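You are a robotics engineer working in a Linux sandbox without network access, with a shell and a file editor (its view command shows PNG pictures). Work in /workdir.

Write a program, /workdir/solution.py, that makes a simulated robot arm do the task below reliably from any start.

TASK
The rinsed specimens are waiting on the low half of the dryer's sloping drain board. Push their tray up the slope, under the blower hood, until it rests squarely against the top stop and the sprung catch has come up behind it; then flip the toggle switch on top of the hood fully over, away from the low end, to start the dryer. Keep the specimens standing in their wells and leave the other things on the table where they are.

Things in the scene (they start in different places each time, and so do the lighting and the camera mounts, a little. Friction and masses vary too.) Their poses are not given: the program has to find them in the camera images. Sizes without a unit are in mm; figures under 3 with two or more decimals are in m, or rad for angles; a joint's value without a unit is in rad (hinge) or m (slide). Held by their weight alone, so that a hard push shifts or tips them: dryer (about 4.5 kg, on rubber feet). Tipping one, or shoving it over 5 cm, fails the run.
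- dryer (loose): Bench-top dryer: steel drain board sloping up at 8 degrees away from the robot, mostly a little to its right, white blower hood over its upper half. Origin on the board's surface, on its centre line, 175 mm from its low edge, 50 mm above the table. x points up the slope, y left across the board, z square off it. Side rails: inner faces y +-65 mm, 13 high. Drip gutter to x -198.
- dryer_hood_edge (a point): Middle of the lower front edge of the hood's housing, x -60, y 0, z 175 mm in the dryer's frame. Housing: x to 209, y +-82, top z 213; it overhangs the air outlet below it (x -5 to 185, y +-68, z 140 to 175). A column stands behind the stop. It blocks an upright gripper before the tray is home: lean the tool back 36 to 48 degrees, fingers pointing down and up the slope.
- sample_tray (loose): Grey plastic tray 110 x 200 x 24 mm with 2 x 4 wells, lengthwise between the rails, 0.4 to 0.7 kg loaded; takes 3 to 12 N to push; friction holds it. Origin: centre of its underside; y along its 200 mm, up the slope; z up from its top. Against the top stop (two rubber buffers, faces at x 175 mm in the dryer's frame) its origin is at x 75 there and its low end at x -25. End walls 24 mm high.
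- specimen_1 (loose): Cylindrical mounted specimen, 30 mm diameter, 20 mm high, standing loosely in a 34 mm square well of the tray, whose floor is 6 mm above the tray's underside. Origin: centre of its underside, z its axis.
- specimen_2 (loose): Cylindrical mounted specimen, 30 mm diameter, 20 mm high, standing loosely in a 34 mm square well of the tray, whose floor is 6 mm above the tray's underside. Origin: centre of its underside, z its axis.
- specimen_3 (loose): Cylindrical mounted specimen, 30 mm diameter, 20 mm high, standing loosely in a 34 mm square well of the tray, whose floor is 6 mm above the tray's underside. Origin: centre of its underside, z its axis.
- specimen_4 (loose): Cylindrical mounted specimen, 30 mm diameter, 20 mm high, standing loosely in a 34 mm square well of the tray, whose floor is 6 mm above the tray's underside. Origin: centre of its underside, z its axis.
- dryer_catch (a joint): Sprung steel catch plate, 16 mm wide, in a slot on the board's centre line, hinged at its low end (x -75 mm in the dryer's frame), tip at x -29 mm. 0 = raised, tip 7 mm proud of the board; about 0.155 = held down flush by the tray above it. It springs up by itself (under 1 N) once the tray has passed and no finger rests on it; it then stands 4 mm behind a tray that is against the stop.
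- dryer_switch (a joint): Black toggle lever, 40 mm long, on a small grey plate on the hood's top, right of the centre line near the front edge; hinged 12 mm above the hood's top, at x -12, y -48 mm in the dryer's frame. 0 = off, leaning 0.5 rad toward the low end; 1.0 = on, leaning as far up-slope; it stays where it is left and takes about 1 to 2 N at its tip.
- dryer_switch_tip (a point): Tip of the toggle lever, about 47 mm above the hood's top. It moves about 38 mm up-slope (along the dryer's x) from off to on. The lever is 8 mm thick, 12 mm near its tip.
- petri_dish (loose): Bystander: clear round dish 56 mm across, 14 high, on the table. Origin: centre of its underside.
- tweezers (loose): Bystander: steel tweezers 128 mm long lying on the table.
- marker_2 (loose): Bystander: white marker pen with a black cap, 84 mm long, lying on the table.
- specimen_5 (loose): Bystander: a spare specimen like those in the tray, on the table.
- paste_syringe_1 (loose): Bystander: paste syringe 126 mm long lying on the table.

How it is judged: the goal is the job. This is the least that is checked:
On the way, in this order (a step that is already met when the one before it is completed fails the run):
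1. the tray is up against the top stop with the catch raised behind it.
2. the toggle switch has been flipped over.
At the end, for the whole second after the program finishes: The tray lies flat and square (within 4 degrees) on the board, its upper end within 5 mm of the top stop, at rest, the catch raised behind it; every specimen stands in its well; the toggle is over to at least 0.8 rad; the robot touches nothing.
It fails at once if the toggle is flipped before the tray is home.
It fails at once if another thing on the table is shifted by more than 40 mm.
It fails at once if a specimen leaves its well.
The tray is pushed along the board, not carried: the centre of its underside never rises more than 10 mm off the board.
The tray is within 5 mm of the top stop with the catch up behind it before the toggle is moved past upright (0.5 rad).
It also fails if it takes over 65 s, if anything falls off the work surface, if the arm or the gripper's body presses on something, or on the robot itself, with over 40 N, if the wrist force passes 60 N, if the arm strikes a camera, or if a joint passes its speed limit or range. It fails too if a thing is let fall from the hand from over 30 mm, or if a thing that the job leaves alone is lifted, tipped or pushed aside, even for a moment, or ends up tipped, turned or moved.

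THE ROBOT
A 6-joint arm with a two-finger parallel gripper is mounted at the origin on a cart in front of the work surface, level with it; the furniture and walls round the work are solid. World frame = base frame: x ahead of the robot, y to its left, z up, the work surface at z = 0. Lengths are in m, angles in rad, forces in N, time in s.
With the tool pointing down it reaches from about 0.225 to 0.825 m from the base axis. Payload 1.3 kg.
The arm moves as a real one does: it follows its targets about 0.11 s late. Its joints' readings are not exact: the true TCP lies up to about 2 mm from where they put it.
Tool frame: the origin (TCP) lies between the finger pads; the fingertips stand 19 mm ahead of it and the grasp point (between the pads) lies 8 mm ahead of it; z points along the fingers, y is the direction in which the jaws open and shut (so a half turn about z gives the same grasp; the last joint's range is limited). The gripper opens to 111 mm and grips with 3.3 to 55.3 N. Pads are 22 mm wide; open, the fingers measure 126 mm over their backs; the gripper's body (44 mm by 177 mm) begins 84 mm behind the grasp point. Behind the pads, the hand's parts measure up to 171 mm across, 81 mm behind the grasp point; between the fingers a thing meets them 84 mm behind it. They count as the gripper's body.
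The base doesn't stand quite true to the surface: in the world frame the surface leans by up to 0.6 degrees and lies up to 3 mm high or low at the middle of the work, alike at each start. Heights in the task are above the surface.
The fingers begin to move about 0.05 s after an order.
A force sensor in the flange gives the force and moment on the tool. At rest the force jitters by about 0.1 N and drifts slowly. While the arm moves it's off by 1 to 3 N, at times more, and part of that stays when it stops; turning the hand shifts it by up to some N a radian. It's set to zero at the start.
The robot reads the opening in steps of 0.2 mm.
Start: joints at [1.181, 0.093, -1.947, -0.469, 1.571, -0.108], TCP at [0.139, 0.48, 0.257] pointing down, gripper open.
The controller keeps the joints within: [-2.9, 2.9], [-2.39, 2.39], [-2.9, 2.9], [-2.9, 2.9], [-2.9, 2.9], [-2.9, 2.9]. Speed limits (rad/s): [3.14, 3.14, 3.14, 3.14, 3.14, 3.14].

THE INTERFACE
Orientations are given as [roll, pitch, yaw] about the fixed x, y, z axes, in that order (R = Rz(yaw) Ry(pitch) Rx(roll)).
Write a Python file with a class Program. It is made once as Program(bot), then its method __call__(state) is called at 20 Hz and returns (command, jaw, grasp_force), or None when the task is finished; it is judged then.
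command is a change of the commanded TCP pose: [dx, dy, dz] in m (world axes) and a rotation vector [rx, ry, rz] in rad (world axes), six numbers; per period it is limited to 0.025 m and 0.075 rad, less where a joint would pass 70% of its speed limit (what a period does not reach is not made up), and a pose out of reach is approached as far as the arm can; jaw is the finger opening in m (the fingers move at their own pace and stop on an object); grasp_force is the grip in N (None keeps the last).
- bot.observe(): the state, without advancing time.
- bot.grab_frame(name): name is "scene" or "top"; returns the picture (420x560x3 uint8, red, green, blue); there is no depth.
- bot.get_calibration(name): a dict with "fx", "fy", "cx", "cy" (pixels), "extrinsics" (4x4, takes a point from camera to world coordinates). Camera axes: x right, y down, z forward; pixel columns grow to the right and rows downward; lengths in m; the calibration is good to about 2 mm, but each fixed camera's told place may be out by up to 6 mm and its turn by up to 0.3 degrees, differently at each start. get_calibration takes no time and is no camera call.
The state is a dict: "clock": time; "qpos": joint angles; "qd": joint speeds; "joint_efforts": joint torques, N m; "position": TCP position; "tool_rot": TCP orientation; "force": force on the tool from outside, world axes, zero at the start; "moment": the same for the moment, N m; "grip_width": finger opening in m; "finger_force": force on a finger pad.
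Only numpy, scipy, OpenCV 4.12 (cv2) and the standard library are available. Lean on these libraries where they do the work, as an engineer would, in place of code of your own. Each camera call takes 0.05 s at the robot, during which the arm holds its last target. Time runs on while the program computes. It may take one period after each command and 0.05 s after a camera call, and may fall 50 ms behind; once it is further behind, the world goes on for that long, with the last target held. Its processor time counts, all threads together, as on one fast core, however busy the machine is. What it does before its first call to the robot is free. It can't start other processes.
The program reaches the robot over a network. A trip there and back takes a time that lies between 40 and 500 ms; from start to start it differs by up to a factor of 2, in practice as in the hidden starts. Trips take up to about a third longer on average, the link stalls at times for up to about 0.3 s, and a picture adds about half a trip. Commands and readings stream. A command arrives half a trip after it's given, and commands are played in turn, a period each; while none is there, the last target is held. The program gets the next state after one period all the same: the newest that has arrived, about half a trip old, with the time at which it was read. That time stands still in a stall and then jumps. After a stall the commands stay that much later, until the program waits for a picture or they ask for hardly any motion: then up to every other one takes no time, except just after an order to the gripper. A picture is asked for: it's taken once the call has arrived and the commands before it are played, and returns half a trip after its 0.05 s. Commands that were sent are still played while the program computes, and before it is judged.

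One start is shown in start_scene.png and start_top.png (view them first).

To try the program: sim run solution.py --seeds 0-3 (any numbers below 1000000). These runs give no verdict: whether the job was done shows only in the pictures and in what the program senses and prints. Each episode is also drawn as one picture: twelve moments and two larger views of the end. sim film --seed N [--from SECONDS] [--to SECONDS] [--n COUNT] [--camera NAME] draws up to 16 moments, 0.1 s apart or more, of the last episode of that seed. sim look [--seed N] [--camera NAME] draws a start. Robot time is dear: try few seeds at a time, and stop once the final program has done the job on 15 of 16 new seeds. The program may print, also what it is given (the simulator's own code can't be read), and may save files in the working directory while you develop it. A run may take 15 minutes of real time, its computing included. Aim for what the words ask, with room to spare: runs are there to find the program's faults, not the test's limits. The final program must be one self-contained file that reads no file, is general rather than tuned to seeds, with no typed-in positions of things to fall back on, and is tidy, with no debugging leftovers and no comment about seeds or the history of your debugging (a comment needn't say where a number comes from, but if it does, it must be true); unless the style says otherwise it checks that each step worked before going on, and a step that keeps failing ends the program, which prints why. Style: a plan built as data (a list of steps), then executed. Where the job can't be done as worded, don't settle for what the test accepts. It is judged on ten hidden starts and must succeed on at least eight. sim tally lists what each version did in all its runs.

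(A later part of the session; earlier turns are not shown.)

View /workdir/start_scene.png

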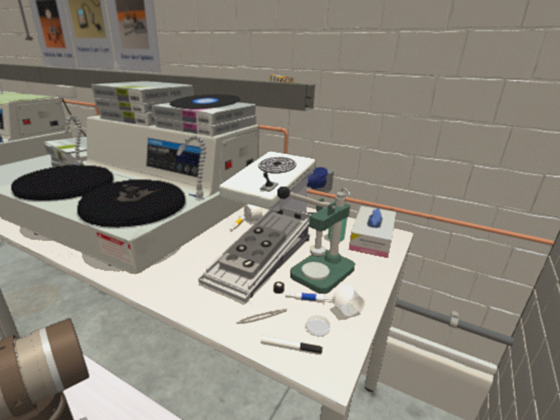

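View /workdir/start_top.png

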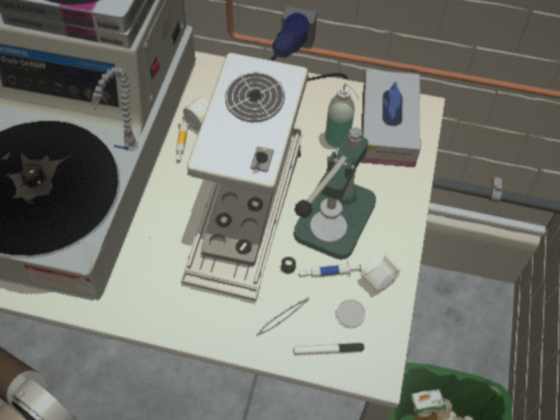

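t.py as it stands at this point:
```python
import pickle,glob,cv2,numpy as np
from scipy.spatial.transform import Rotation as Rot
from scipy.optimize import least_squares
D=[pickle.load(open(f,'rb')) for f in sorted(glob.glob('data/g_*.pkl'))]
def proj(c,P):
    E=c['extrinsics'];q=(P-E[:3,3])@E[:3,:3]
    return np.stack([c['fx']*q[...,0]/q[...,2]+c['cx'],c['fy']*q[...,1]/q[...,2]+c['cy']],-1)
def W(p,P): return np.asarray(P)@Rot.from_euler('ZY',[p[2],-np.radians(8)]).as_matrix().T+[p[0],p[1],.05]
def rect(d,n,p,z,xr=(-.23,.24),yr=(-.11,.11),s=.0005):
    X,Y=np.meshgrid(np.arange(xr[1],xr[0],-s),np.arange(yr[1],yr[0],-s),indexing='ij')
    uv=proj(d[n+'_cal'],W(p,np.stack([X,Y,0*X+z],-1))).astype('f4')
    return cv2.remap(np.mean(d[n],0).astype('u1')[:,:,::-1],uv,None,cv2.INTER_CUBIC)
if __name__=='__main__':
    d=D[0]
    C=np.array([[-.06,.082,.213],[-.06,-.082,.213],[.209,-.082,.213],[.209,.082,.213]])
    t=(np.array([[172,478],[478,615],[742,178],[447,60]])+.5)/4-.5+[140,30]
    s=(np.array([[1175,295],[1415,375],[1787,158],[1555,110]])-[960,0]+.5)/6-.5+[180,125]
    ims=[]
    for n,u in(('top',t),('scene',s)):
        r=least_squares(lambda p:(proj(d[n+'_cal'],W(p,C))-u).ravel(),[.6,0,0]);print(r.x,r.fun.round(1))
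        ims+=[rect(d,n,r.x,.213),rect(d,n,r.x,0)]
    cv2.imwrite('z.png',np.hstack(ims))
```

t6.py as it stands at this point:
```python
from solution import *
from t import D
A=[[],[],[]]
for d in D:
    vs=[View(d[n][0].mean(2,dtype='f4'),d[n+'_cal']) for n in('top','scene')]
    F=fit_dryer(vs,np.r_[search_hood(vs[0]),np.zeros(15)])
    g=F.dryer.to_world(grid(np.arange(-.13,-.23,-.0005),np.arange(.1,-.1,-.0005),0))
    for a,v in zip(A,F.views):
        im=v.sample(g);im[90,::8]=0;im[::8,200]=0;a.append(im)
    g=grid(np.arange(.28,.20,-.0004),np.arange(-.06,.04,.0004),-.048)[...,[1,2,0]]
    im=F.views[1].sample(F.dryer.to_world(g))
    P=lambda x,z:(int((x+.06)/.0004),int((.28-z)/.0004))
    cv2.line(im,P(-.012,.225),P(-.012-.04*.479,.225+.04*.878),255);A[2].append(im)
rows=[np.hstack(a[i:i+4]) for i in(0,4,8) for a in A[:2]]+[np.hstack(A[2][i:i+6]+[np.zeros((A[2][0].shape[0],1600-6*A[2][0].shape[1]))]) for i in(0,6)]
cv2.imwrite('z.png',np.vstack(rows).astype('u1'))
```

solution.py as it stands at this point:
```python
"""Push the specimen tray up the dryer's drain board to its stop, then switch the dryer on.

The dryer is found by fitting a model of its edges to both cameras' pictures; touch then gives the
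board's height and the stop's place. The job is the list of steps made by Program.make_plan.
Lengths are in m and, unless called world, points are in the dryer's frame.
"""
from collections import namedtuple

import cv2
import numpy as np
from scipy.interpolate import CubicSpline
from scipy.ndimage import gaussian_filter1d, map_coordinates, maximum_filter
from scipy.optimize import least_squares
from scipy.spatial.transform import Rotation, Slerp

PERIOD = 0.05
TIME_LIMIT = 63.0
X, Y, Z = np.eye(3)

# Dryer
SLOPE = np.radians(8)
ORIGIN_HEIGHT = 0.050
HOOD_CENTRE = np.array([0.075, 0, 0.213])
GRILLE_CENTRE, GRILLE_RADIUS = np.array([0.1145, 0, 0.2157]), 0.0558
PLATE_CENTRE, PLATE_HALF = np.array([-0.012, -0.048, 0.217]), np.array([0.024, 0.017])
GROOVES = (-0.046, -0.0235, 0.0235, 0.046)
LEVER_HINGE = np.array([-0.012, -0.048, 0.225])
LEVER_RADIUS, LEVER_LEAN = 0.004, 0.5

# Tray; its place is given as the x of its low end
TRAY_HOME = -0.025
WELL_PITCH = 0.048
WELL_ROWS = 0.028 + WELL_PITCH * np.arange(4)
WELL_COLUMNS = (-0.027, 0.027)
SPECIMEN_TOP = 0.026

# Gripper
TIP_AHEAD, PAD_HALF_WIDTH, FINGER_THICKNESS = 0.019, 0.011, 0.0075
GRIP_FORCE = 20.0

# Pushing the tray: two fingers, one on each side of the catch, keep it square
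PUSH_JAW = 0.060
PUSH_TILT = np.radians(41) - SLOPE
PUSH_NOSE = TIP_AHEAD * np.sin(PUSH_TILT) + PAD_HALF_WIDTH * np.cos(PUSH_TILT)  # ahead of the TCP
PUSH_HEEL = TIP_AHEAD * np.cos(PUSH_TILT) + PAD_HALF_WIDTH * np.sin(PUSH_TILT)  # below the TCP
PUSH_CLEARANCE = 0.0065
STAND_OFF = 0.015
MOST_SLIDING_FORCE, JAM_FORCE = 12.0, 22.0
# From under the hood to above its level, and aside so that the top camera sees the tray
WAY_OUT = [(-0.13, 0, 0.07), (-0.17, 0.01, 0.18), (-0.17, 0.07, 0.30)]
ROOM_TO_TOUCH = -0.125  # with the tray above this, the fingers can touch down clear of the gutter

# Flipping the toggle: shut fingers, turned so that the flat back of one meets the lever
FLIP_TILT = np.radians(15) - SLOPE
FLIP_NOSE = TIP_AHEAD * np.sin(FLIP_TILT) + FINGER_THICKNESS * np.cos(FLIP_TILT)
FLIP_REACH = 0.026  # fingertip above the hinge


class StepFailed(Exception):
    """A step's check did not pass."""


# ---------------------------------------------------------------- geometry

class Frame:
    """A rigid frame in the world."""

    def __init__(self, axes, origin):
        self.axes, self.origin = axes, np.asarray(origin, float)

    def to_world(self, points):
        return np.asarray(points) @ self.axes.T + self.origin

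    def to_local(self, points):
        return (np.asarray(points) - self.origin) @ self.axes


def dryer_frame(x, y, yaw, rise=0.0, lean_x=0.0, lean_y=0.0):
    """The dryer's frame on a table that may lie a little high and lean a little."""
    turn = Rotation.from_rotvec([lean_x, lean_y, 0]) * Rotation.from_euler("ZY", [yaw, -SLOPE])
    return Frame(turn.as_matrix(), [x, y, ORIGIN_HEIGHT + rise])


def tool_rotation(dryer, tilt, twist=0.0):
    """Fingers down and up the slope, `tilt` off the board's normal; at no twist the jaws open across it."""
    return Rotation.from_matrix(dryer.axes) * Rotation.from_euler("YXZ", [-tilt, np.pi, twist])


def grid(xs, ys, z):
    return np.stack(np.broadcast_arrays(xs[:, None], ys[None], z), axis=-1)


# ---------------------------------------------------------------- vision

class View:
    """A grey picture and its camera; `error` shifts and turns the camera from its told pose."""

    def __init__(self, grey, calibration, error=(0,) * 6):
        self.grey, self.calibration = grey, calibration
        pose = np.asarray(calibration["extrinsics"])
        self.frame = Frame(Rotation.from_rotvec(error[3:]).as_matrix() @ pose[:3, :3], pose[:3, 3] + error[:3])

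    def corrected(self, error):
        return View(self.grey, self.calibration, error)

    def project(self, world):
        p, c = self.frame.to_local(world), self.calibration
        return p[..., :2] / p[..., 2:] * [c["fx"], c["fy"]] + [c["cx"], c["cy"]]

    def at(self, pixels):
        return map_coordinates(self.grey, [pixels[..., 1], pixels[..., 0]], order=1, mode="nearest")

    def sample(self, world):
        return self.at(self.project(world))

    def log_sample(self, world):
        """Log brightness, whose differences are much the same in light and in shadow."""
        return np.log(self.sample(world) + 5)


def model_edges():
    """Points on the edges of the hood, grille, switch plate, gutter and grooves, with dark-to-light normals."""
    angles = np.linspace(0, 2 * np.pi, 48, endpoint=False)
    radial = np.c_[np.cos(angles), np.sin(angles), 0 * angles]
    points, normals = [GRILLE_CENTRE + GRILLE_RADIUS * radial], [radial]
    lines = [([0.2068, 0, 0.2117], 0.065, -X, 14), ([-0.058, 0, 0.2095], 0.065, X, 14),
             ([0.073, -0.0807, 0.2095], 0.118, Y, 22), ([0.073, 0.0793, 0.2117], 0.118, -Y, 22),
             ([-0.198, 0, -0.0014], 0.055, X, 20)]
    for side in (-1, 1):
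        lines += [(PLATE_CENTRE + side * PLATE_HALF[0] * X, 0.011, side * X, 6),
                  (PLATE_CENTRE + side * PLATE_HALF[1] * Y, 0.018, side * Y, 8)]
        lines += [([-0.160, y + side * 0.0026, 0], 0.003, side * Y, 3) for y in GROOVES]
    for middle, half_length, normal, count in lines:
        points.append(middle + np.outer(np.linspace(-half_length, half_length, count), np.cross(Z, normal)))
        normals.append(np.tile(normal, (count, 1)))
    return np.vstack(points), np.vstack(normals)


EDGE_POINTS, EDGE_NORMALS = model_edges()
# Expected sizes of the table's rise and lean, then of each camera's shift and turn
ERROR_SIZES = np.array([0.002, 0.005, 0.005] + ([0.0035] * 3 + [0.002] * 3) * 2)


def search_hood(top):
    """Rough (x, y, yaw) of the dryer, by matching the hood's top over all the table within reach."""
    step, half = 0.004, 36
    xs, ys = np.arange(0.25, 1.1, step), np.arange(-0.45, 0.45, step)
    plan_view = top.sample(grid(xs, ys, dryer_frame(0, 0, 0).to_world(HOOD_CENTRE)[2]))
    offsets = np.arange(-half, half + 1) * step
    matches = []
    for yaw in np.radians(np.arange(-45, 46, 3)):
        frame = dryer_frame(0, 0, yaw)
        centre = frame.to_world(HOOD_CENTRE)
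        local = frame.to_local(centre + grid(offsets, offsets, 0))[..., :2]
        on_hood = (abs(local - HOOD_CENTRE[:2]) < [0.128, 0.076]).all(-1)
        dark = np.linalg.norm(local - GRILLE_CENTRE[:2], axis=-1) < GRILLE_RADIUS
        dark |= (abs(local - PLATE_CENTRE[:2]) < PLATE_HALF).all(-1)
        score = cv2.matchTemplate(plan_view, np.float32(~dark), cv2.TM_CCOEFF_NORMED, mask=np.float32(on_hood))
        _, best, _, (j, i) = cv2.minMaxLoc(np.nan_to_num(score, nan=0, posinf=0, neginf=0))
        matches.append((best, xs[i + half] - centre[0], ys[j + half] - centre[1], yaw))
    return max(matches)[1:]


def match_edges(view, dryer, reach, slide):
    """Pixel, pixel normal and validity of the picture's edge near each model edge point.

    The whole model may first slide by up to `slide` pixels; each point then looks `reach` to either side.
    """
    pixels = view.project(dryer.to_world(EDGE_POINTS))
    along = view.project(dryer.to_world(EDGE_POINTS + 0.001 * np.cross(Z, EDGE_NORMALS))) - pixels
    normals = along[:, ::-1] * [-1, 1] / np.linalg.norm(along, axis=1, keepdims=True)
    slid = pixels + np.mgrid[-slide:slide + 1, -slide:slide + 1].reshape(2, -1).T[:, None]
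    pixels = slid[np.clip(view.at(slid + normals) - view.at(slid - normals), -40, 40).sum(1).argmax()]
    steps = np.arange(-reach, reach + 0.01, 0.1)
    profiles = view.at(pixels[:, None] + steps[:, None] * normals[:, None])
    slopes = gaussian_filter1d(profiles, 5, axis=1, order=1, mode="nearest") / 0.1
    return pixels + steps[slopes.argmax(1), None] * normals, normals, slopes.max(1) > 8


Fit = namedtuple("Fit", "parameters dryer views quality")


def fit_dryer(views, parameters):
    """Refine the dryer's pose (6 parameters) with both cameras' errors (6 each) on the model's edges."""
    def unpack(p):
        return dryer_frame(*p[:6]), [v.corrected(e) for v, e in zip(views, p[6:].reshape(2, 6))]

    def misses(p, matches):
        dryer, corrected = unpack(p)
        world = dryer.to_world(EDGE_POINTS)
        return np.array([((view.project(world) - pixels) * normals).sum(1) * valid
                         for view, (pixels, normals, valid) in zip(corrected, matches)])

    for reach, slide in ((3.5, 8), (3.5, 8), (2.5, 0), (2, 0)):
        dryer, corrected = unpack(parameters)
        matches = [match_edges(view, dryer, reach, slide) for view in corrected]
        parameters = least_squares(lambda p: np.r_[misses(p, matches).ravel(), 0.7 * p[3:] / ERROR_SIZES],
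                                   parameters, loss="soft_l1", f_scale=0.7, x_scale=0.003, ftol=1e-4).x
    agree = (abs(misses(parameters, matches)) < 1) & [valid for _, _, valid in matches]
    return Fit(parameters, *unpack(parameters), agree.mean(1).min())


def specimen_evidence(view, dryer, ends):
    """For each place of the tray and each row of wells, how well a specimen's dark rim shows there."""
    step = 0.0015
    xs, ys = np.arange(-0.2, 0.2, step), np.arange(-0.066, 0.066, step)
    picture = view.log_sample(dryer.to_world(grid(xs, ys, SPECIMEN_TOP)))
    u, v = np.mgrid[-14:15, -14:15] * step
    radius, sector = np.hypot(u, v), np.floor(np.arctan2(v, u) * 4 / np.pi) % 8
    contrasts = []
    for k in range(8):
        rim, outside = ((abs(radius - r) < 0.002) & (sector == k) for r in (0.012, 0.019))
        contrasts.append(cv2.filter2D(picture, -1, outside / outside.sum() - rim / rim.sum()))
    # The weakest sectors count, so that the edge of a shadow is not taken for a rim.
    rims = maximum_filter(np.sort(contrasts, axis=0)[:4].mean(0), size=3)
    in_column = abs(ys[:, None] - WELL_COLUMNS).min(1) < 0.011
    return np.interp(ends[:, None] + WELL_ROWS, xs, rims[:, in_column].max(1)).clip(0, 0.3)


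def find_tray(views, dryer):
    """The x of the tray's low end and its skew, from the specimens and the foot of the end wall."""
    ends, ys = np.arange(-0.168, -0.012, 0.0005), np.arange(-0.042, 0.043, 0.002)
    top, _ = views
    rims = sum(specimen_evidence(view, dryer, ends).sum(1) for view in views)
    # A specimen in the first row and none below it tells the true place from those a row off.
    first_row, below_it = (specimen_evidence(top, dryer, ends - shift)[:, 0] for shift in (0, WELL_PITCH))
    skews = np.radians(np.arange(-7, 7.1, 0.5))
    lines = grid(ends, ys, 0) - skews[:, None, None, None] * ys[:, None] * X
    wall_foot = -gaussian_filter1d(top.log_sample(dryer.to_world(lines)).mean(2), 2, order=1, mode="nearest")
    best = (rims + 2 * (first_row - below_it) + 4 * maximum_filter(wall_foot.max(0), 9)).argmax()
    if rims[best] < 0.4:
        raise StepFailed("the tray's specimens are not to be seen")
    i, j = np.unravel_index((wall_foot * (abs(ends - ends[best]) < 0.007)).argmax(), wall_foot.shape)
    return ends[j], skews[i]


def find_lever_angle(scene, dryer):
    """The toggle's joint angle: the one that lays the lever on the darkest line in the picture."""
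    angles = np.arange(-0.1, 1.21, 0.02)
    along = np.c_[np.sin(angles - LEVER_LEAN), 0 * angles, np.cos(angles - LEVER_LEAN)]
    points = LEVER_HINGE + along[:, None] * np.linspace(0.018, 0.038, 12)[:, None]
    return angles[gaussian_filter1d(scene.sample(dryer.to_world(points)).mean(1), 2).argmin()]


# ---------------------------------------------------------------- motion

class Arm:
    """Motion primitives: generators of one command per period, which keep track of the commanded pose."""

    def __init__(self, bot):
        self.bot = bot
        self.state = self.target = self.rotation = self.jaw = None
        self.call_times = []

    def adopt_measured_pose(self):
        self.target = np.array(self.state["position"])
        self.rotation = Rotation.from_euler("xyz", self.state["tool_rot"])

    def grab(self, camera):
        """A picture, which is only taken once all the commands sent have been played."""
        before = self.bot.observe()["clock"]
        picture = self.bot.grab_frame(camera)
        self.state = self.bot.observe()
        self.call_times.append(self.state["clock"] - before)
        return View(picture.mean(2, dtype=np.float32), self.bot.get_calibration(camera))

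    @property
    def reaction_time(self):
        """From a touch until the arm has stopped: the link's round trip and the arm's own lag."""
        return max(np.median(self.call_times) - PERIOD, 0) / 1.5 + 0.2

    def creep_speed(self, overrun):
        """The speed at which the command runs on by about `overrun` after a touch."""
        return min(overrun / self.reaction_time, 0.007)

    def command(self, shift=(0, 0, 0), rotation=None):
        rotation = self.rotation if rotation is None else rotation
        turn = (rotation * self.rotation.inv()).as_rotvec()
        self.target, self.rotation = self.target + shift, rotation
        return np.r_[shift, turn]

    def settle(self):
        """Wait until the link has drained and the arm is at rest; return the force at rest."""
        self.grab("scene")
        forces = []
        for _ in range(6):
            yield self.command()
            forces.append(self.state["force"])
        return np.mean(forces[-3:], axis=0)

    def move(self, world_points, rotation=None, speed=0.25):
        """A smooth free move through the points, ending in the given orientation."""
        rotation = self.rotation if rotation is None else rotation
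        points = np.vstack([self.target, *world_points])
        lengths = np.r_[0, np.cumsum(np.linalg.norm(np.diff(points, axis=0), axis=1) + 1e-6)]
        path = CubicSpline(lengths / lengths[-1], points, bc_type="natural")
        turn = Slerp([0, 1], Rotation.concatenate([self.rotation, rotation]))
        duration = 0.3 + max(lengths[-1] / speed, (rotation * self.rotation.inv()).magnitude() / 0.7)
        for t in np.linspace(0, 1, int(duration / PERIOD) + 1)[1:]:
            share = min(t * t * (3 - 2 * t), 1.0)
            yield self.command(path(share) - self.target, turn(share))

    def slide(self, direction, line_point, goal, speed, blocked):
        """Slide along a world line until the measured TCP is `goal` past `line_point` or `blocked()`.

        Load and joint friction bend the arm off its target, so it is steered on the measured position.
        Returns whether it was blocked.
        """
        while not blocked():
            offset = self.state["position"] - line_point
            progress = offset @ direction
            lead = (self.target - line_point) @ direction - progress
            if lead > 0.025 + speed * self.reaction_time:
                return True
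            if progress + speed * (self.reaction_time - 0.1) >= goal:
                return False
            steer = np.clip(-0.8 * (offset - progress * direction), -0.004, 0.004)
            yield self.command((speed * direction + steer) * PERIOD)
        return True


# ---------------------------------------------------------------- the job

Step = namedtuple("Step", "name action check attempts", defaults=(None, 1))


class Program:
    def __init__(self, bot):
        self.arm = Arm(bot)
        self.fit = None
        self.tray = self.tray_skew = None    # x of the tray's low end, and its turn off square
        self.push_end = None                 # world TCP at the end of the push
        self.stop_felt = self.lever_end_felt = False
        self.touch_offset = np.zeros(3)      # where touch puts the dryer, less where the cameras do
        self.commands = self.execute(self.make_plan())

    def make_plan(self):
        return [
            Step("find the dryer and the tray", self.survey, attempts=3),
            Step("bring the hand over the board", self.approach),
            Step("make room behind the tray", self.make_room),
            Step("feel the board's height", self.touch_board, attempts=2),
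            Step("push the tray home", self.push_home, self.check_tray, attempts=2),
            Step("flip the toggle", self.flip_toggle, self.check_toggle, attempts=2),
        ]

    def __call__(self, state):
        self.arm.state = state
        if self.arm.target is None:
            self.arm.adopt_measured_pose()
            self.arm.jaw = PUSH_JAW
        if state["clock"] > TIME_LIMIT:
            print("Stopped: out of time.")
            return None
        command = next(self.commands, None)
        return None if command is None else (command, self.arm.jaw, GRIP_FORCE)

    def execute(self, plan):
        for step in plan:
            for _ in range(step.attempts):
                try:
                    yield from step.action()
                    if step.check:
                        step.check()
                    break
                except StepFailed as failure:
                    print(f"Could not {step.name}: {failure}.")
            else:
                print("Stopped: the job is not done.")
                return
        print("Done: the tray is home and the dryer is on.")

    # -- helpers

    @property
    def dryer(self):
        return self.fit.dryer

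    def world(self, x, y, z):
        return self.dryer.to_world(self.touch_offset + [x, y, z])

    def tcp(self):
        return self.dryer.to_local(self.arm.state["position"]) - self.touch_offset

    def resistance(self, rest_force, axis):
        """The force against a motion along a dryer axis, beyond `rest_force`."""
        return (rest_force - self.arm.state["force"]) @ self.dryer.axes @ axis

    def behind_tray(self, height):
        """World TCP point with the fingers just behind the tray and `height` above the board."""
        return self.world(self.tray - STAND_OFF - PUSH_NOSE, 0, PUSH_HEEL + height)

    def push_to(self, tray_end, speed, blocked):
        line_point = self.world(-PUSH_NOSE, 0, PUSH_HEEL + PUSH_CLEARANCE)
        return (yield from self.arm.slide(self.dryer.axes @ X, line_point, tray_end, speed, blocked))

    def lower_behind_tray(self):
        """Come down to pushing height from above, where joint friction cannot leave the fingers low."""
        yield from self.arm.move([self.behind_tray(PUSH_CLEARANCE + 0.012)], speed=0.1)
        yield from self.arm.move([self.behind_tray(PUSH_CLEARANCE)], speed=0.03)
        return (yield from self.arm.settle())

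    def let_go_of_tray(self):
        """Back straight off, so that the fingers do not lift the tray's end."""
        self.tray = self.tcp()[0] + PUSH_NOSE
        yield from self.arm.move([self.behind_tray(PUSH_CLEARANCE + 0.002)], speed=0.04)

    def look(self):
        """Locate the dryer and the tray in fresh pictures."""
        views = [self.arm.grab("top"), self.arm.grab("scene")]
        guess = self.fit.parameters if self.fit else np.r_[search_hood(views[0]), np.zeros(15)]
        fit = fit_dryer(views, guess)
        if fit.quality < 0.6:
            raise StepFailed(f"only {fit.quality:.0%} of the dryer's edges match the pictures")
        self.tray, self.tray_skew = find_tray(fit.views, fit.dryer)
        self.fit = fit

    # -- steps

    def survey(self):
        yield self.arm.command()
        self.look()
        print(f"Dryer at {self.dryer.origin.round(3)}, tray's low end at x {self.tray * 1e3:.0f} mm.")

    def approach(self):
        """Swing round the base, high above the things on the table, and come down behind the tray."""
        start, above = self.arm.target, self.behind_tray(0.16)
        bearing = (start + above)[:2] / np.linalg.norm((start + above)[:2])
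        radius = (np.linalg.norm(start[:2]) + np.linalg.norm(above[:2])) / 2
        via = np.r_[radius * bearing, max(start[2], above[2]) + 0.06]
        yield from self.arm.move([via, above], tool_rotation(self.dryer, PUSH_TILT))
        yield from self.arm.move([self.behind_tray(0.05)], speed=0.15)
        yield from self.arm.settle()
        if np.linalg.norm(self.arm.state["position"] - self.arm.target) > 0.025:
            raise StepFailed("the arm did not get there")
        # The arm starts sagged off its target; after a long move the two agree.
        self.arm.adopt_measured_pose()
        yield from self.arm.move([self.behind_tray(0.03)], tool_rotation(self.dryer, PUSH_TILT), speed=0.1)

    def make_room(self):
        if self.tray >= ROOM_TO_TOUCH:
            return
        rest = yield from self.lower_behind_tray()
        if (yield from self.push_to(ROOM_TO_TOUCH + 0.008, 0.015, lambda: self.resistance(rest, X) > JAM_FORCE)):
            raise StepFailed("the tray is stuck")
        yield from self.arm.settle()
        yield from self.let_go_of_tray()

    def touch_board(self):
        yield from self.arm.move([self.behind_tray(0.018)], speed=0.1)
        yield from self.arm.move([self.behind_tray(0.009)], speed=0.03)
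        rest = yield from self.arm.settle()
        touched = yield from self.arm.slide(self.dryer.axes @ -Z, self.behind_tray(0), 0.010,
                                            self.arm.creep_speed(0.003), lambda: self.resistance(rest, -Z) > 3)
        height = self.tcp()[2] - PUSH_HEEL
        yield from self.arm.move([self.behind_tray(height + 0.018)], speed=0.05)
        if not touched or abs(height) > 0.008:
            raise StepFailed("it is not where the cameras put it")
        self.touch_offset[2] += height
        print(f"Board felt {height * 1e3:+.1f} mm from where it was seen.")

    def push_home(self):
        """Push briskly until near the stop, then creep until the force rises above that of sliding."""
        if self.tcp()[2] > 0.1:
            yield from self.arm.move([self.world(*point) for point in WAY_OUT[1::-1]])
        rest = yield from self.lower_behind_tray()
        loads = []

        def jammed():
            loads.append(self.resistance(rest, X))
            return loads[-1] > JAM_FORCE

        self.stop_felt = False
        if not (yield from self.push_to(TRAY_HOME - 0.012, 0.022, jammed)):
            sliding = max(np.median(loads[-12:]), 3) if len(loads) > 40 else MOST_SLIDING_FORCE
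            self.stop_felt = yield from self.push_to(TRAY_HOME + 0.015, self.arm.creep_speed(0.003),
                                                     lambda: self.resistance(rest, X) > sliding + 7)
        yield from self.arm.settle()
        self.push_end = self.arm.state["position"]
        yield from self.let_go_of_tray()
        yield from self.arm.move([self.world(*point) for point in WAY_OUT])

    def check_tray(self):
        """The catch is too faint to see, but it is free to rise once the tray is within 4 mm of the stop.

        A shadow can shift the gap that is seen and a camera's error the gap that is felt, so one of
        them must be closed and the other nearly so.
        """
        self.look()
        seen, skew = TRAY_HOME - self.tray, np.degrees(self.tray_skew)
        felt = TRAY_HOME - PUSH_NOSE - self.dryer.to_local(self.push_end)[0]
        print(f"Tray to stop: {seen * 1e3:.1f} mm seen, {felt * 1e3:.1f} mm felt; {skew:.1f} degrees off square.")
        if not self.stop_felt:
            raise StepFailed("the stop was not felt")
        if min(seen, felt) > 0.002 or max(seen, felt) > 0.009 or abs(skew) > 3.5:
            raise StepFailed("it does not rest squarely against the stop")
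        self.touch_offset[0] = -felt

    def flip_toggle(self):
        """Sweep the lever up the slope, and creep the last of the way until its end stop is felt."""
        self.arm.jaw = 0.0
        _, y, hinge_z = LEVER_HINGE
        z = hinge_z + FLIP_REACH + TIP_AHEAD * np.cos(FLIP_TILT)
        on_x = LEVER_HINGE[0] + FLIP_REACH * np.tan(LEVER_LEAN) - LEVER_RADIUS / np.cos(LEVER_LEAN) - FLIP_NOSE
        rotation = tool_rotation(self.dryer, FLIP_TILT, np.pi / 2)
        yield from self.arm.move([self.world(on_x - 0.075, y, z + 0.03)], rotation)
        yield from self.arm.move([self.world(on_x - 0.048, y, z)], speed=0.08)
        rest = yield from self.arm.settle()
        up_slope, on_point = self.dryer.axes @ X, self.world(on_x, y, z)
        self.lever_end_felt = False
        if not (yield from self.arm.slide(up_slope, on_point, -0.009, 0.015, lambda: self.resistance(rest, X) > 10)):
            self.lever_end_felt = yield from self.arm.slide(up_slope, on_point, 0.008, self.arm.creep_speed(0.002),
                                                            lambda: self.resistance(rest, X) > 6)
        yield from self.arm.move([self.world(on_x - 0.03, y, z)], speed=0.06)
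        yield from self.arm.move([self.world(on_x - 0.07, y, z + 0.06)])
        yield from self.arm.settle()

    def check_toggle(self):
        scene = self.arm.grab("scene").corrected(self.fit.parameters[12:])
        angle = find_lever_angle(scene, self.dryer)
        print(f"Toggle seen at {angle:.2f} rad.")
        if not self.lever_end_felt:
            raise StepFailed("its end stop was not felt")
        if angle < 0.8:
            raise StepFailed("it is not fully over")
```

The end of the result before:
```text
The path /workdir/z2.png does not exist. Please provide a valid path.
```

```bash
cd /workdir; cat > t9.py <<'E'
from solution import *
import pickle,glob
log,pics=pickle.load(open(glob.glob('data/r_*')[0],'rb'))
ks=[i for i,x in enumerate(pics) if x[0]=='top'];out=[]
for k,p in((ks[0],log[5][3]),(ks[1],log[5][3]),(ks[1],log[-1][3])):
    f=dryer_frame(*p[:6]);v=View(pics[k][1].astype('f4'),pics[k][2],p[6:12])
    im=cv2.cvtColor(cv2.resize(v.grey[30:310,170:350],None,fx=3.5,fy=3.5,interpolation=cv2.INTER_CUBIC).clip(0,255).astype('u1'),cv2.COLOR_GRAY2BGR)
    for u in v.project(f.to_world(np.vstack([EDGE_POINTS,[[-.025,y,0] for y in(-.04,-.02,0,.02,.04)]]))): cv2.circle(im,tuple(((u-[170,30]+.5)*3.5).astype(int).tolist()),1,(0,0,255),-1)
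    out.append(im)
cv2.imwrite('z2.png',np.hstack(out))
E
python3 t9.py
```

View /workdir/z2.png

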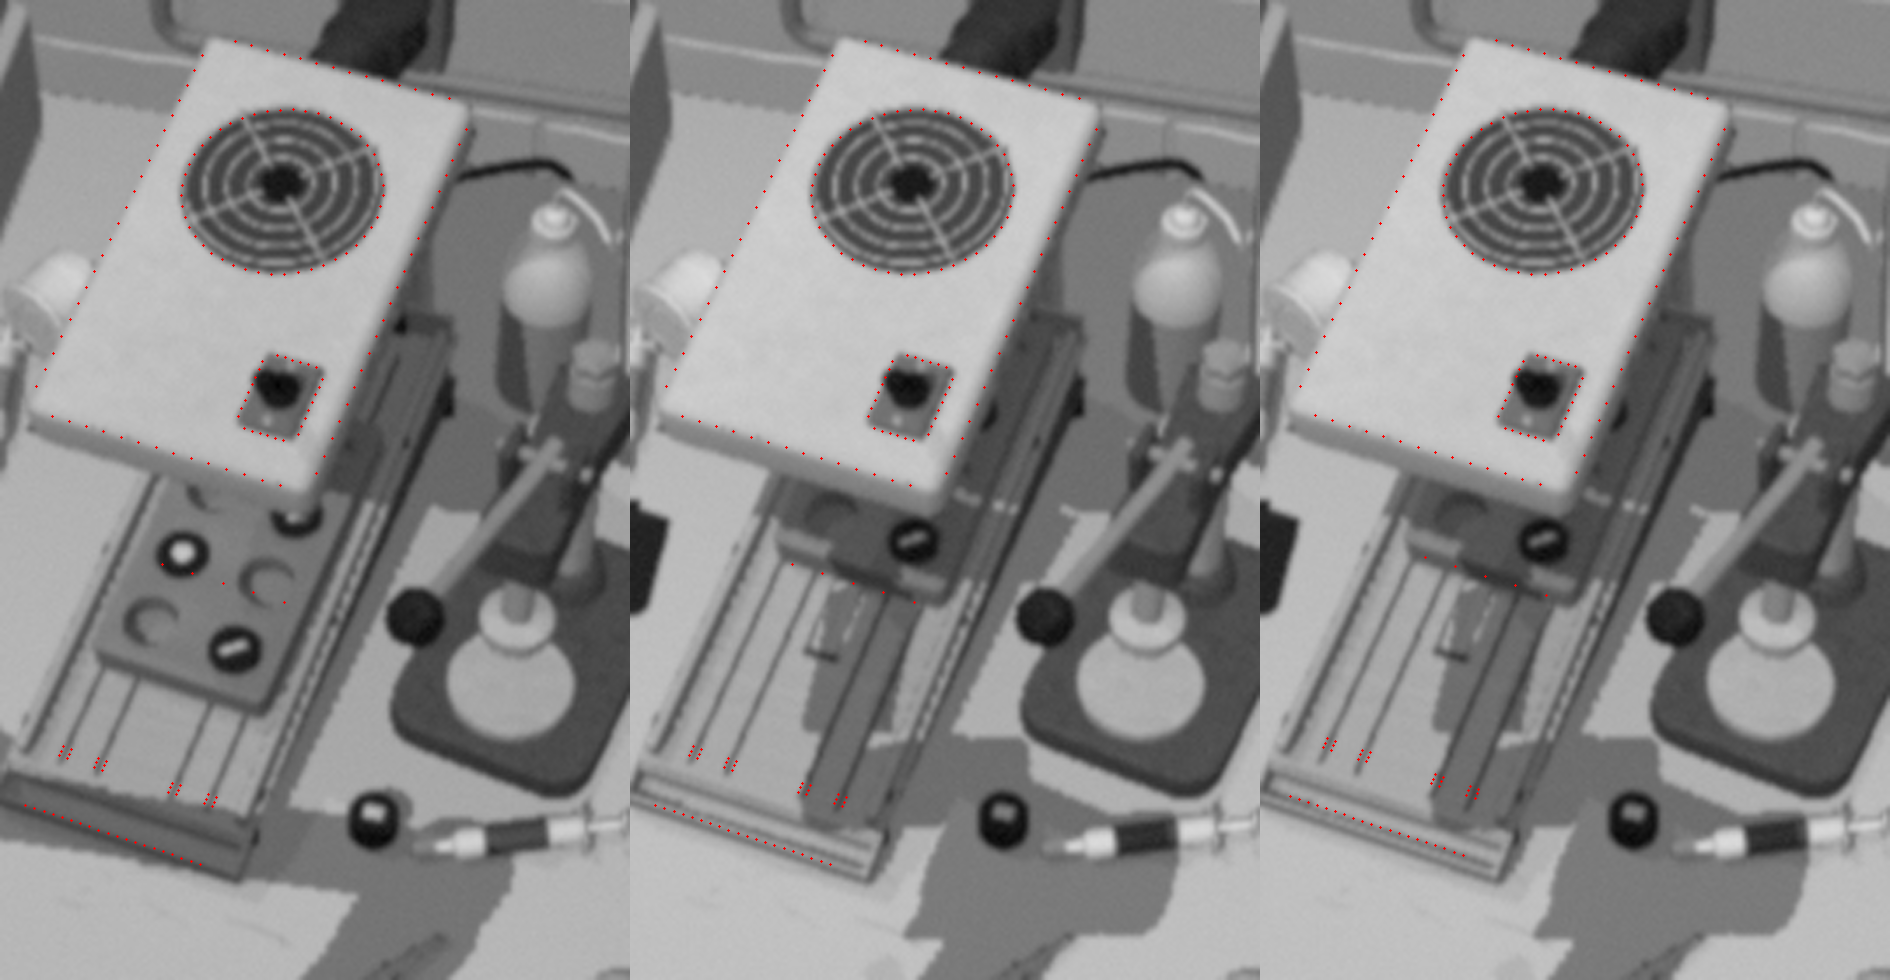

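```bash
cd /workdir; cp solution.py sol_prev.py; python3 - <<'E'
s=open('solution.py').read()
def R(a,b):
    global s
    assert a in s,a
    s=s.replace(a,b)
a=s.index("def fit_dryer");b=s.index("def specimen_evidence")
s=s[:a]+'''def fit_dryer(views, parameters, free):
    """Fit the model's edges to both pictures by varying the first `free` of the parameters.

    The parameters are those of dryer_frame followed by each camera's error.
    """
    held = parameters[free:]

    def unpack(p):
        return dryer_frame(*p[:6]), [v.corrected(e) for v, e in zip(views, p[6:].reshape(2, 6))]

    def misses(p, matches):
        dryer, corrected = unpack(p)
        world = dryer.to_world(EDGE_POINTS)
        return np.array([((view.project(world) - pixels) * normals).sum(1) * valid
                         for view, (pixels, normals, valid) in zip(corrected, matches)])

    def residuals(varied, matches):
        """Cauchy loss on the edges alone: a false edge is ignored, an unlikely camera error never is."""
        p = np.r_[varied, held]
        miss = misses(p, matches).ravel() / EDGE_NOISE
        return np.r_[np.sign(miss) * np.sqrt(np.log1p(miss ** 2)), p[3:] / ERROR_SIZES]

    for reach, slide in ((3.5, 8), (3.5, 8), (2.5, 0), (2, 0)):
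        dryer, corrected = unpack(parameters)
        matches = [match_edges(view, dryer, reach, slide) for view in corrected]
        result = least_squares(residuals, parameters[:free], args=(matches,), x_scale=0.003, ftol=1e-4)
        parameters = np.r_[result.x, held]
    agree = (abs(misses(parameters, matches)) < 1) & [valid for _, _, valid in matches]
    return Fit(parameters, *unpack(parameters), agree.mean(1).min())


'''+s[b:]
R("# Expected sizes of the table","EDGE_NOISE = 1.0  # pixels\n# Expected sizes of the table")
R('''        guess = self.fit.parameters if self.fit else np.r_[search_hood(views[0]), np.zeros(15)]
        fit = fit_dryer(views, guess)
''','''        if self.fit is None:
            fit = fit_dryer(views, np.r_[search_hood(views[0]), np.zeros(15)], free=18)
        else:  # the cameras and the table stay put, but the dryer may have slid
            fit = fit_dryer(views, self.fit.parameters, free=3)
''')
open('solution.py','w').write(s)
E
cat > t10.py <<'E'
import solution as S,pickle,glob,sys
from solution import *
from t import D
np.set_printoptions(precision=1,suppress=True,linewidth=200)
L=[pickle.load(open(fn,'rb')) for fn in sorted(glob.glob('old/r_*')+glob.glob('data/r_*'))]
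for S.EDGE_NOISE in(.7,1.,1.5):
  print(S.EDGE_NOISE)
  for log,pics in L:
    ks=[i for i,x in enumerate(pics) if x[0]=='top'];V=lambda k:[View(pics[k+j][1].astype('f4'),pics[k+j][2]) for j in(0,1)]
    v=V(0);A=fit_dryer(v,np.r_[search_hood(v[0]),np.zeros(15)],18);B=fit_dryer(V(ks[1]),A.parameters,3)
    v=V(ks[1]);C=fit_dryer(v,np.r_[search_hood(v[0]),np.zeros(15)],18)
    e=[x[1]['position'] for x in log if x[0].startswith('push_home/let_go')][0];b=[x[1]['position'] for x in log if x[0]=='touch_board/slide'][-1]
    print('q',np.array([A.quality,B.quality,C.quality])*100,'moved',(B.parameters-A.parameters)[:3]*1e3,'indep',(C.parameters-A.parameters)[:3]*1e3,'seen',(TRAY_HOME-np.array([find_tray(F.views,F.dryer)[0] for F in(B,C)]))*1e3,'felt %.1f board %.1f'%((TRAY_HOME-PUSH_NOSE-B.dryer.to_local(e)[0])*1e3,(A.dryer.to_local(b)[2]-PUSH_HEEL)*1e3),'maxerr %.1f'%abs(A.parameters[3:]/ERROR_SIZES).max())
S.EDGE_NOISE=1.
for d in D:
    v=[View(d[n][0].mean(2,dtype='f4'),d[n+'_cal']) for n in('top','scene')];A=fit_dryer(v,np.r_[search_hood(v[0]),np.zeros(15)],18);print(A.parameters*1e3,A.quality.round(2),find_tray(A.views,A.dryer)[0].round(4))
E
python3 t10.py
```

```text
0.7
q [94.3 94.3 95.3] moved [-0.3 -0.   0.7] indep [ 5.3  1.1 -2.4] seen [-1.   3.5] felt 1.6 board 2.5 maxerr 1.0
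q [97.4 95.8 95.8] moved [-0.   0.   0.3] indep [0.1 0.1 0.3] seen [-0.5 -0.5] felt 2.9 board 1.4 maxerr 1.1
q [96.4 94.3 93.2] moved [ 0.  -0.   0.5] indep [0.1 0.1 0.8] seen [-1. -1.] felt 0.6 board 2.9 maxerr 1.1
q [90.6 92.2 92.2] moved [ 0.   0.  -0.1] indep [ 0.   0.1 -0.1] seen [-0.5 -0.5] felt -2.1 board 2.6 maxerr 1.4
q [98.4 97.4 96.9] moved [0.  0.  0.2] indep [0.1 0.  0.3] seen [-0.5 -0.5] felt 0.1 board 2.4 maxerr 1.0
q [90.1 90.6 90.6] moved [ 0.  -0.  -0.4] indep [ 0.1 -0.  -0.1] seen [-1. -1.] felt 1.5 board 3.0 maxerr 0.6
q [97.4 96.4 95.8] moved [ 0.  -0.  -0.4] indep [ 0.3  0.1 -0.5] seen [-1. -1.] felt -0.0 board 1.5 maxerr 1.0
q [91.7 91.7 91.7] moved [-0.1 -0.  -0.1] indep [ 0.1  0.  -0.3] seen [-1. -1.] felt 1.3 board 1.5 maxerr 1.1
q [96.9 97.4 97.4] moved [-0.  -0.1 -0.3] indep [ 0.  -0.   0.1] seen [-1.5 -1.5] felt -1.2 board 1.5 maxerr 0.8
1.0
q [94.3 94.3 90.6] moved [-0.3 -0.   0.7] indep [ 5.2  1.2 -1.9] seen [-1.  3.] felt 1.5 board 2.5 maxerr 1.0
q [97.4 95.8 95.8] moved [0.  0.  0.4] indep [0.2 0.1 0.4] seen [-0.5 -0.5] felt 3.1 board 1.4 maxerr 1.0
q [94.8 94.8 93.8] moved [ 0.1 -0.   0.5] indep [0.  0.  0.7] seen [-1. -1.] felt 0.6 board 3.0 maxerr 1.0
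q [90.6 91.7 91.7] moved [ 0.   0.  -0.1] indep [0.1 0.2 0.1] seen [-0.5 -0.5] felt -2.3 board 2.6 maxerr 1.4
q [97.9 97.4 97.4] moved [ 0.  -0.   0.4] indep [0.2 0.1 0.4] seen [-0. -0.] felt -0.1 board 2.3 maxerr 0.8
q [90.1 90.6 91.1] moved [ 0.  -0.  -0.4] indep [ 0.2  0.  -0.2] seen [-1. -1.] felt 1.3 board 3.0 maxerr 0.6
q [97.4 96.4 95.8] moved [ 0.1 -0.  -0.2] indep [ 0.3  0.1 -0.2] seen [-0.5 -0.5] felt 0.0 board 1.5 maxerr 0.9
q [91.7 92.2 91.7] moved [-0.1 -0.   0.1] indep [ 0.1 -0.  -0.2] seen [-1. -1.] felt 1.3 board 1.5 maxerr 0.9
q [96.9 97.4 96.9] moved [ 0.  -0.   0.1] indep [ 0.  -0.   0.2] seen [-1.5 -1.5] felt -0.9 board 1.6 maxerr 0.7
1.5
q [95.3 94.3 86.5] moved [-0.2 -0.   0.6] indep [ 4.8  1.1 -1.8] seen [-0.5  2.5] felt 1.3 board 2.4 maxerr 1.0
q [97.4 95.8 95.8] moved [0.1 0.  0.4] indep [0.3 0.2 0.4] seen [-0.5 -0.5] felt 3.5 board 1.6 maxerr 0.8
q [95.8 92.7 94.3] moved [0.1 0.  0.5] indep [0.  0.  0.5] seen [-0.5 -0.5] felt 0.6 board 3.0 maxerr 0.8
q [90.6 92.2 92.2] moved [ 0.   0.  -0.2] indep [0.1 0.2 0.1] seen [-0.5 -0.5] felt -2.7 board 2.5 maxerr 1.2
q [97.4 97.4 97.4] moved [0.  0.  0.2] indep [0.3 0.2 0.5] seen [-0. -0.] felt -0.2 board 2.3 maxerr 0.6
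q [90.1 90.1 90.1] moved [ 0.  -0.  -0.3] indep [ 0.2  0.  -0.3] seen [-1. -1.] felt 1.0 board 2.8 maxerr 0.6
q [97.4 96.4 95.8] moved [ 0.1 -0.  -0.2] indep [ 0.2  0.1 -0. ] seen [-0.5 -0.5] felt 0.3 board 1.7 maxerr 0.8
q [91.7 92.7 93.2] moved [-0.1 -0.  -0.2] indep [ 0.1  0.  -0.4] seen [-1. -1.] felt 1.5 board 1.6 maxerr 0.6
q [96.9 97.4 96.9] moved [-0.  -0.1 -0.1] indep [-0.  -0.   0.2] seen [-1.5 -1.5] felt -0.6 board 1.7 maxerr 0.6
[ 670.4   46.  -269.6    0.6    0.3    4.9   -2.6   -1.    -0.     1.1    0.3   -0.8    2.6    1.    -1.7   -1.7   -0.     0.5] 0.97 -0.1095
[668.   84.6   5.7  -0.7   4.4   2.7   1.2  -2.7   1.7  -0.3  -1.6  -0.8  -1.2   2.7   0.4  -0.9   0.3   0.9] 0.94 -0.154
[ 650.    53.3 -244.2    0.7   -0.1    2.    -3.3    1.3   -3.     0.8    1.1    0.2    3.3   -1.3    1.    -0.6   -0.1   -0.4] 0.97 -0.1195
[640.6  46.3 -94.1  -0.   -2.8   2.8  -1.    1.5  -1.    1.6  -0.8   0.3   1.   -1.5   1.1  -0.8   0.6  -0.4] 0.98 -0.1455
[ 681.    64.8 -250.1   -1.1   -0.1    3.1   -1.     0.8    4.8    0.9   -1.9    0.8    1.    -0.8   -1.3   -0.5    0.6   -0.9] 0.91 -0.1195
[ 677.9   83.6 -188.1   -0.8    0.2    1.2    0.2    1.1    2.2    1.2   -1.1    0.6   -0.2   -1.1    0.3   -0.7    0.2   -0.6] 0.91 -0.1465
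[ 665.    56.2 -154.6    0.8   -0.7    1.9    0.2    0.6   -0.4    1.7   -0.2   -0.4   -0.2   -0.6   -2.    -1.8    0.5    0.4] 0.92 -0.1005
[ 666.7   90.8 -204.     0.2   -0.7    1.9   -0.3   -0.9   -2.4    1.1    1.1   -0.9    0.3    0.9    1.8   -1.1   -1.1    0.9] 0.96 -0.135
[681.6  51.2 -38.6   0.5   0.5   4.   -5.3  -0.5   1.2   1.1   0.9   0.2   5.3   0.5  -2.9  -1.7   0.2  -0.5] 0.95 -0.113
[654.8  94.1 -32.6   0.6   0.5   2.4   1.1   1.2  -1.4   0.4  -1.2   0.3  -1.1  -1.2  -0.4  -0.4   1.   -0.2] 0.97 -0.106
[ 686.5   46.  -230.2    0.4    2.4    2.6   -0.5    0.1    1.5    0.7   -1.1    0.1    0.5   -0.1   -2.7   -1.3    1.1   -0.1] 0.92 -0.125
[ 637.6   63.5 -260.9   -0.9   -3.7    5.9    0.2   -0.     2.4    0.4   -1.2    0.1   -0.2    0.     0.3    0.4   -0.5   -0.1] 0.83 -0.1425
```

```bash
cd /workdir; python3 - <<'E'
s=open('solution.py').read()
def R(a,b):
    global s
    assert a in s,a
    s=s.replace(a,b)
R('''    The whole model may first slide by up to `slide` pixels; each point then looks `reach` to either side.
''','''    The whole model may first slide by up to `slide` pixels; each point then takes the strongest edge
    along its normal, those further than `reach` pixels counting for much less.
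''')
R('''    steps = np.arange(-reach, reach + 0.01, 0.1)
''','''    steps = np.arange(-5, 5.01, 0.1)
''')
R('''    return pixels + steps[slopes.argmax(1), None] * normals, normals, slopes.max(1) > 8
''','''    peaks = (slopes > 5) & (slopes == maximum_filter(slopes, size=(1, 5)))
    merit = peaks * slopes * np.exp(-(steps / reach) ** 2)
    return pixels + steps[merit.argmax(1), None] * normals, normals, merit.max(1) > 2
''')
R('''    for reach, slide in ((3.5, 8), (3.5, 8), (2.5, 0), (2, 0)):
        dryer, corrected = unpack(parameters)
        matches = [match_edges(view, dryer, reach, slide) for view in corrected]
''','''    # The gutter has several edges close together, so it joins in only once the hood has placed it.
    on_hood = EDGE_POINTS[:, 2] > 0.1
    for reach, slide, used in ((4, 8, on_hood), (3, 8, on_hood), (2, 0, on_hood), (1.5, 0, True), (1.5, 0, True)):
        dryer, corrected = unpack(parameters)
        matches = [match_edges(view, dryer, reach, slide) for view in corrected]
        matches = [(pixels, normals, valid & used) for pixels, normals, valid in matches]
''')
R("min(seen, felt) > 0.002 or max(seen, felt) > 0.009","min(seen, felt) > 0.003 or max(seen, felt) > 0.010")
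open('solution.py','w').write(s)
E
sed -i 's/in(.7,1.,1.5)/in(1.,)/' t10.py; python3 t10.py
sed -i 's/np.zeros(15)\])/np.zeros(15)],18)/' t6.py; python3 t6.py
```

View /workdir/z.png

```text
1.0
q [95.8 95.3 95.8] moved [-0.3 -0.1  1. ] indep [-1.5 -0.7  0.2] seen [-1. -1.] felt 1.5 board 2.5 maxerr 1.0
q [98.4 97.4 97.4] moved [0.  0.  0.4] indep [0.3 0.2 0.4] seen [-0.5 -0.5] felt 3.1 board 1.4 maxerr 1.0
q [95.8 92.2 93.2] moved [ 0.1 -0.   0.4] indep [0.  0.  0.6] seen [-1. -1.] felt 0.6 board 2.9 maxerr 1.0
q [95.3 95.3 94.8] moved [ 0.   0.  -0.3] indep [0.  0.1 0. ] seen [-0.5 -0.5] felt -2.1 board 2.7 maxerr 1.5
q [97.4 97.4 97.4] moved [0.  0.  0.3] indep [0.2 0.1 0.5] seen [-0. -0.] felt -0.1 board 2.3 maxerr 0.8
q [95.3 96.4 94.3] moved [ 0.  -0.  -0.2] indep [ 0.1  0.  -0.3] seen [-1. -1.] felt 1.6 board 3.2 maxerr 0.8
q [97.9 97.9 97.9] moved [ 0.1 -0.  -0.2] indep [ 0.3  0.1 -0. ] seen [-0.5 -0.5] felt -0.0 board 1.5 maxerr 0.9
q [96.9 96.4 96.4] moved [-0.   0.   0.1] indep [-0.  -0.  -0.1] seen [-1. -1.] felt 1.7 board 1.7 maxerr 0.9
q [96.9 95.3 95.3] moved [-0.  -0.1 -0.1] indep [-0.1 -0.1  0.2] seen [-1.5 -1.5] felt -0.8 board 1.6 maxerr 0.7
[ 670.4   46.  -269.4    0.5    0.5    4.8   -2.6   -1.     0.     1.1    0.3   -0.8    2.6    1.    -1.7   -1.7   -0.     0.5] 0.99 -0.1095
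[667.9  84.6   5.6  -0.7   4.5   2.8   1.1  -2.7   1.8  -0.2  -1.5  -0.8  -1.1   2.7   0.4  -0.9   0.3   0.9] 0.95 -0.154
[ 650.    53.3 -244.5    0.7   -0.3    1.9   -3.2    1.3   -3.1    0.8    1.1    0.2    3.2   -1.3    1.    -0.6   -0.1   -0.4] 0.98 -0.1195
[640.6  46.3 -94.2  -0.   -2.8   2.9  -1.1   1.5  -1.    1.6  -0.8   0.3   1.1  -1.5   1.1  -0.8   0.6  -0.4] 0.97 -0.1455
[ 681.2   64.7 -250.6   -1.2   -0.3    3.3   -1.3    0.7    5.1    0.9   -2.     0.9    1.3   -0.7   -1.3   -0.5    0.7   -0.9] 0.95 -0.1195
[ 678.2   83.6 -188.4   -0.9    0.2    1.4   -0.1    1.1    2.7    1.2   -1.3    0.7    0.1   -1.1    0.2   -0.7    0.3   -0.7] 0.95 -0.1465
[ 665.2   56.1 -156.2    0.7   -1.6    2.1   -0.     0.4   -0.1    1.8   -0.4   -0.3    0.    -0.4   -2.    -1.8    0.6    0.3] 0.97 -0.1005
[ 666.8   90.8 -204.2    0.2   -0.7    2.    -0.4   -0.9   -2.3    1.1    1.    -0.9    0.4    0.9    1.8   -1.1   -1.1    0.9] 0.96 -0.135
[681.6  51.2 -38.4   0.5   0.5   4.2  -5.3  -0.5   1.3   1.1   0.9   0.2   5.3   0.5  -2.9  -1.6   0.2  -0.5] 0.95 -0.113
[654.8  94.  -33.1   0.6   0.3   2.3   1.1   1.2  -1.5   0.4  -1.2   0.3  -1.1  -1.2  -0.4  -0.4   1.1  -0.2] 0.98 -0.106
[ 686.6   46.1 -230.     0.3    2.5    2.6   -0.5    0.2    1.7    0.7   -1.1    0.1    0.5   -0.2   -2.7   -1.3    1.1   -0.1] 0.92 -0.125
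[ 637.4   63.4 -260.8   -0.8   -2.2    5.3    0.5    0.2    2.1    0.2   -1.1    0.2   -0.5   -0.2    0.4    0.5   -0.6   -0.1] 0.81 -0.1425
```

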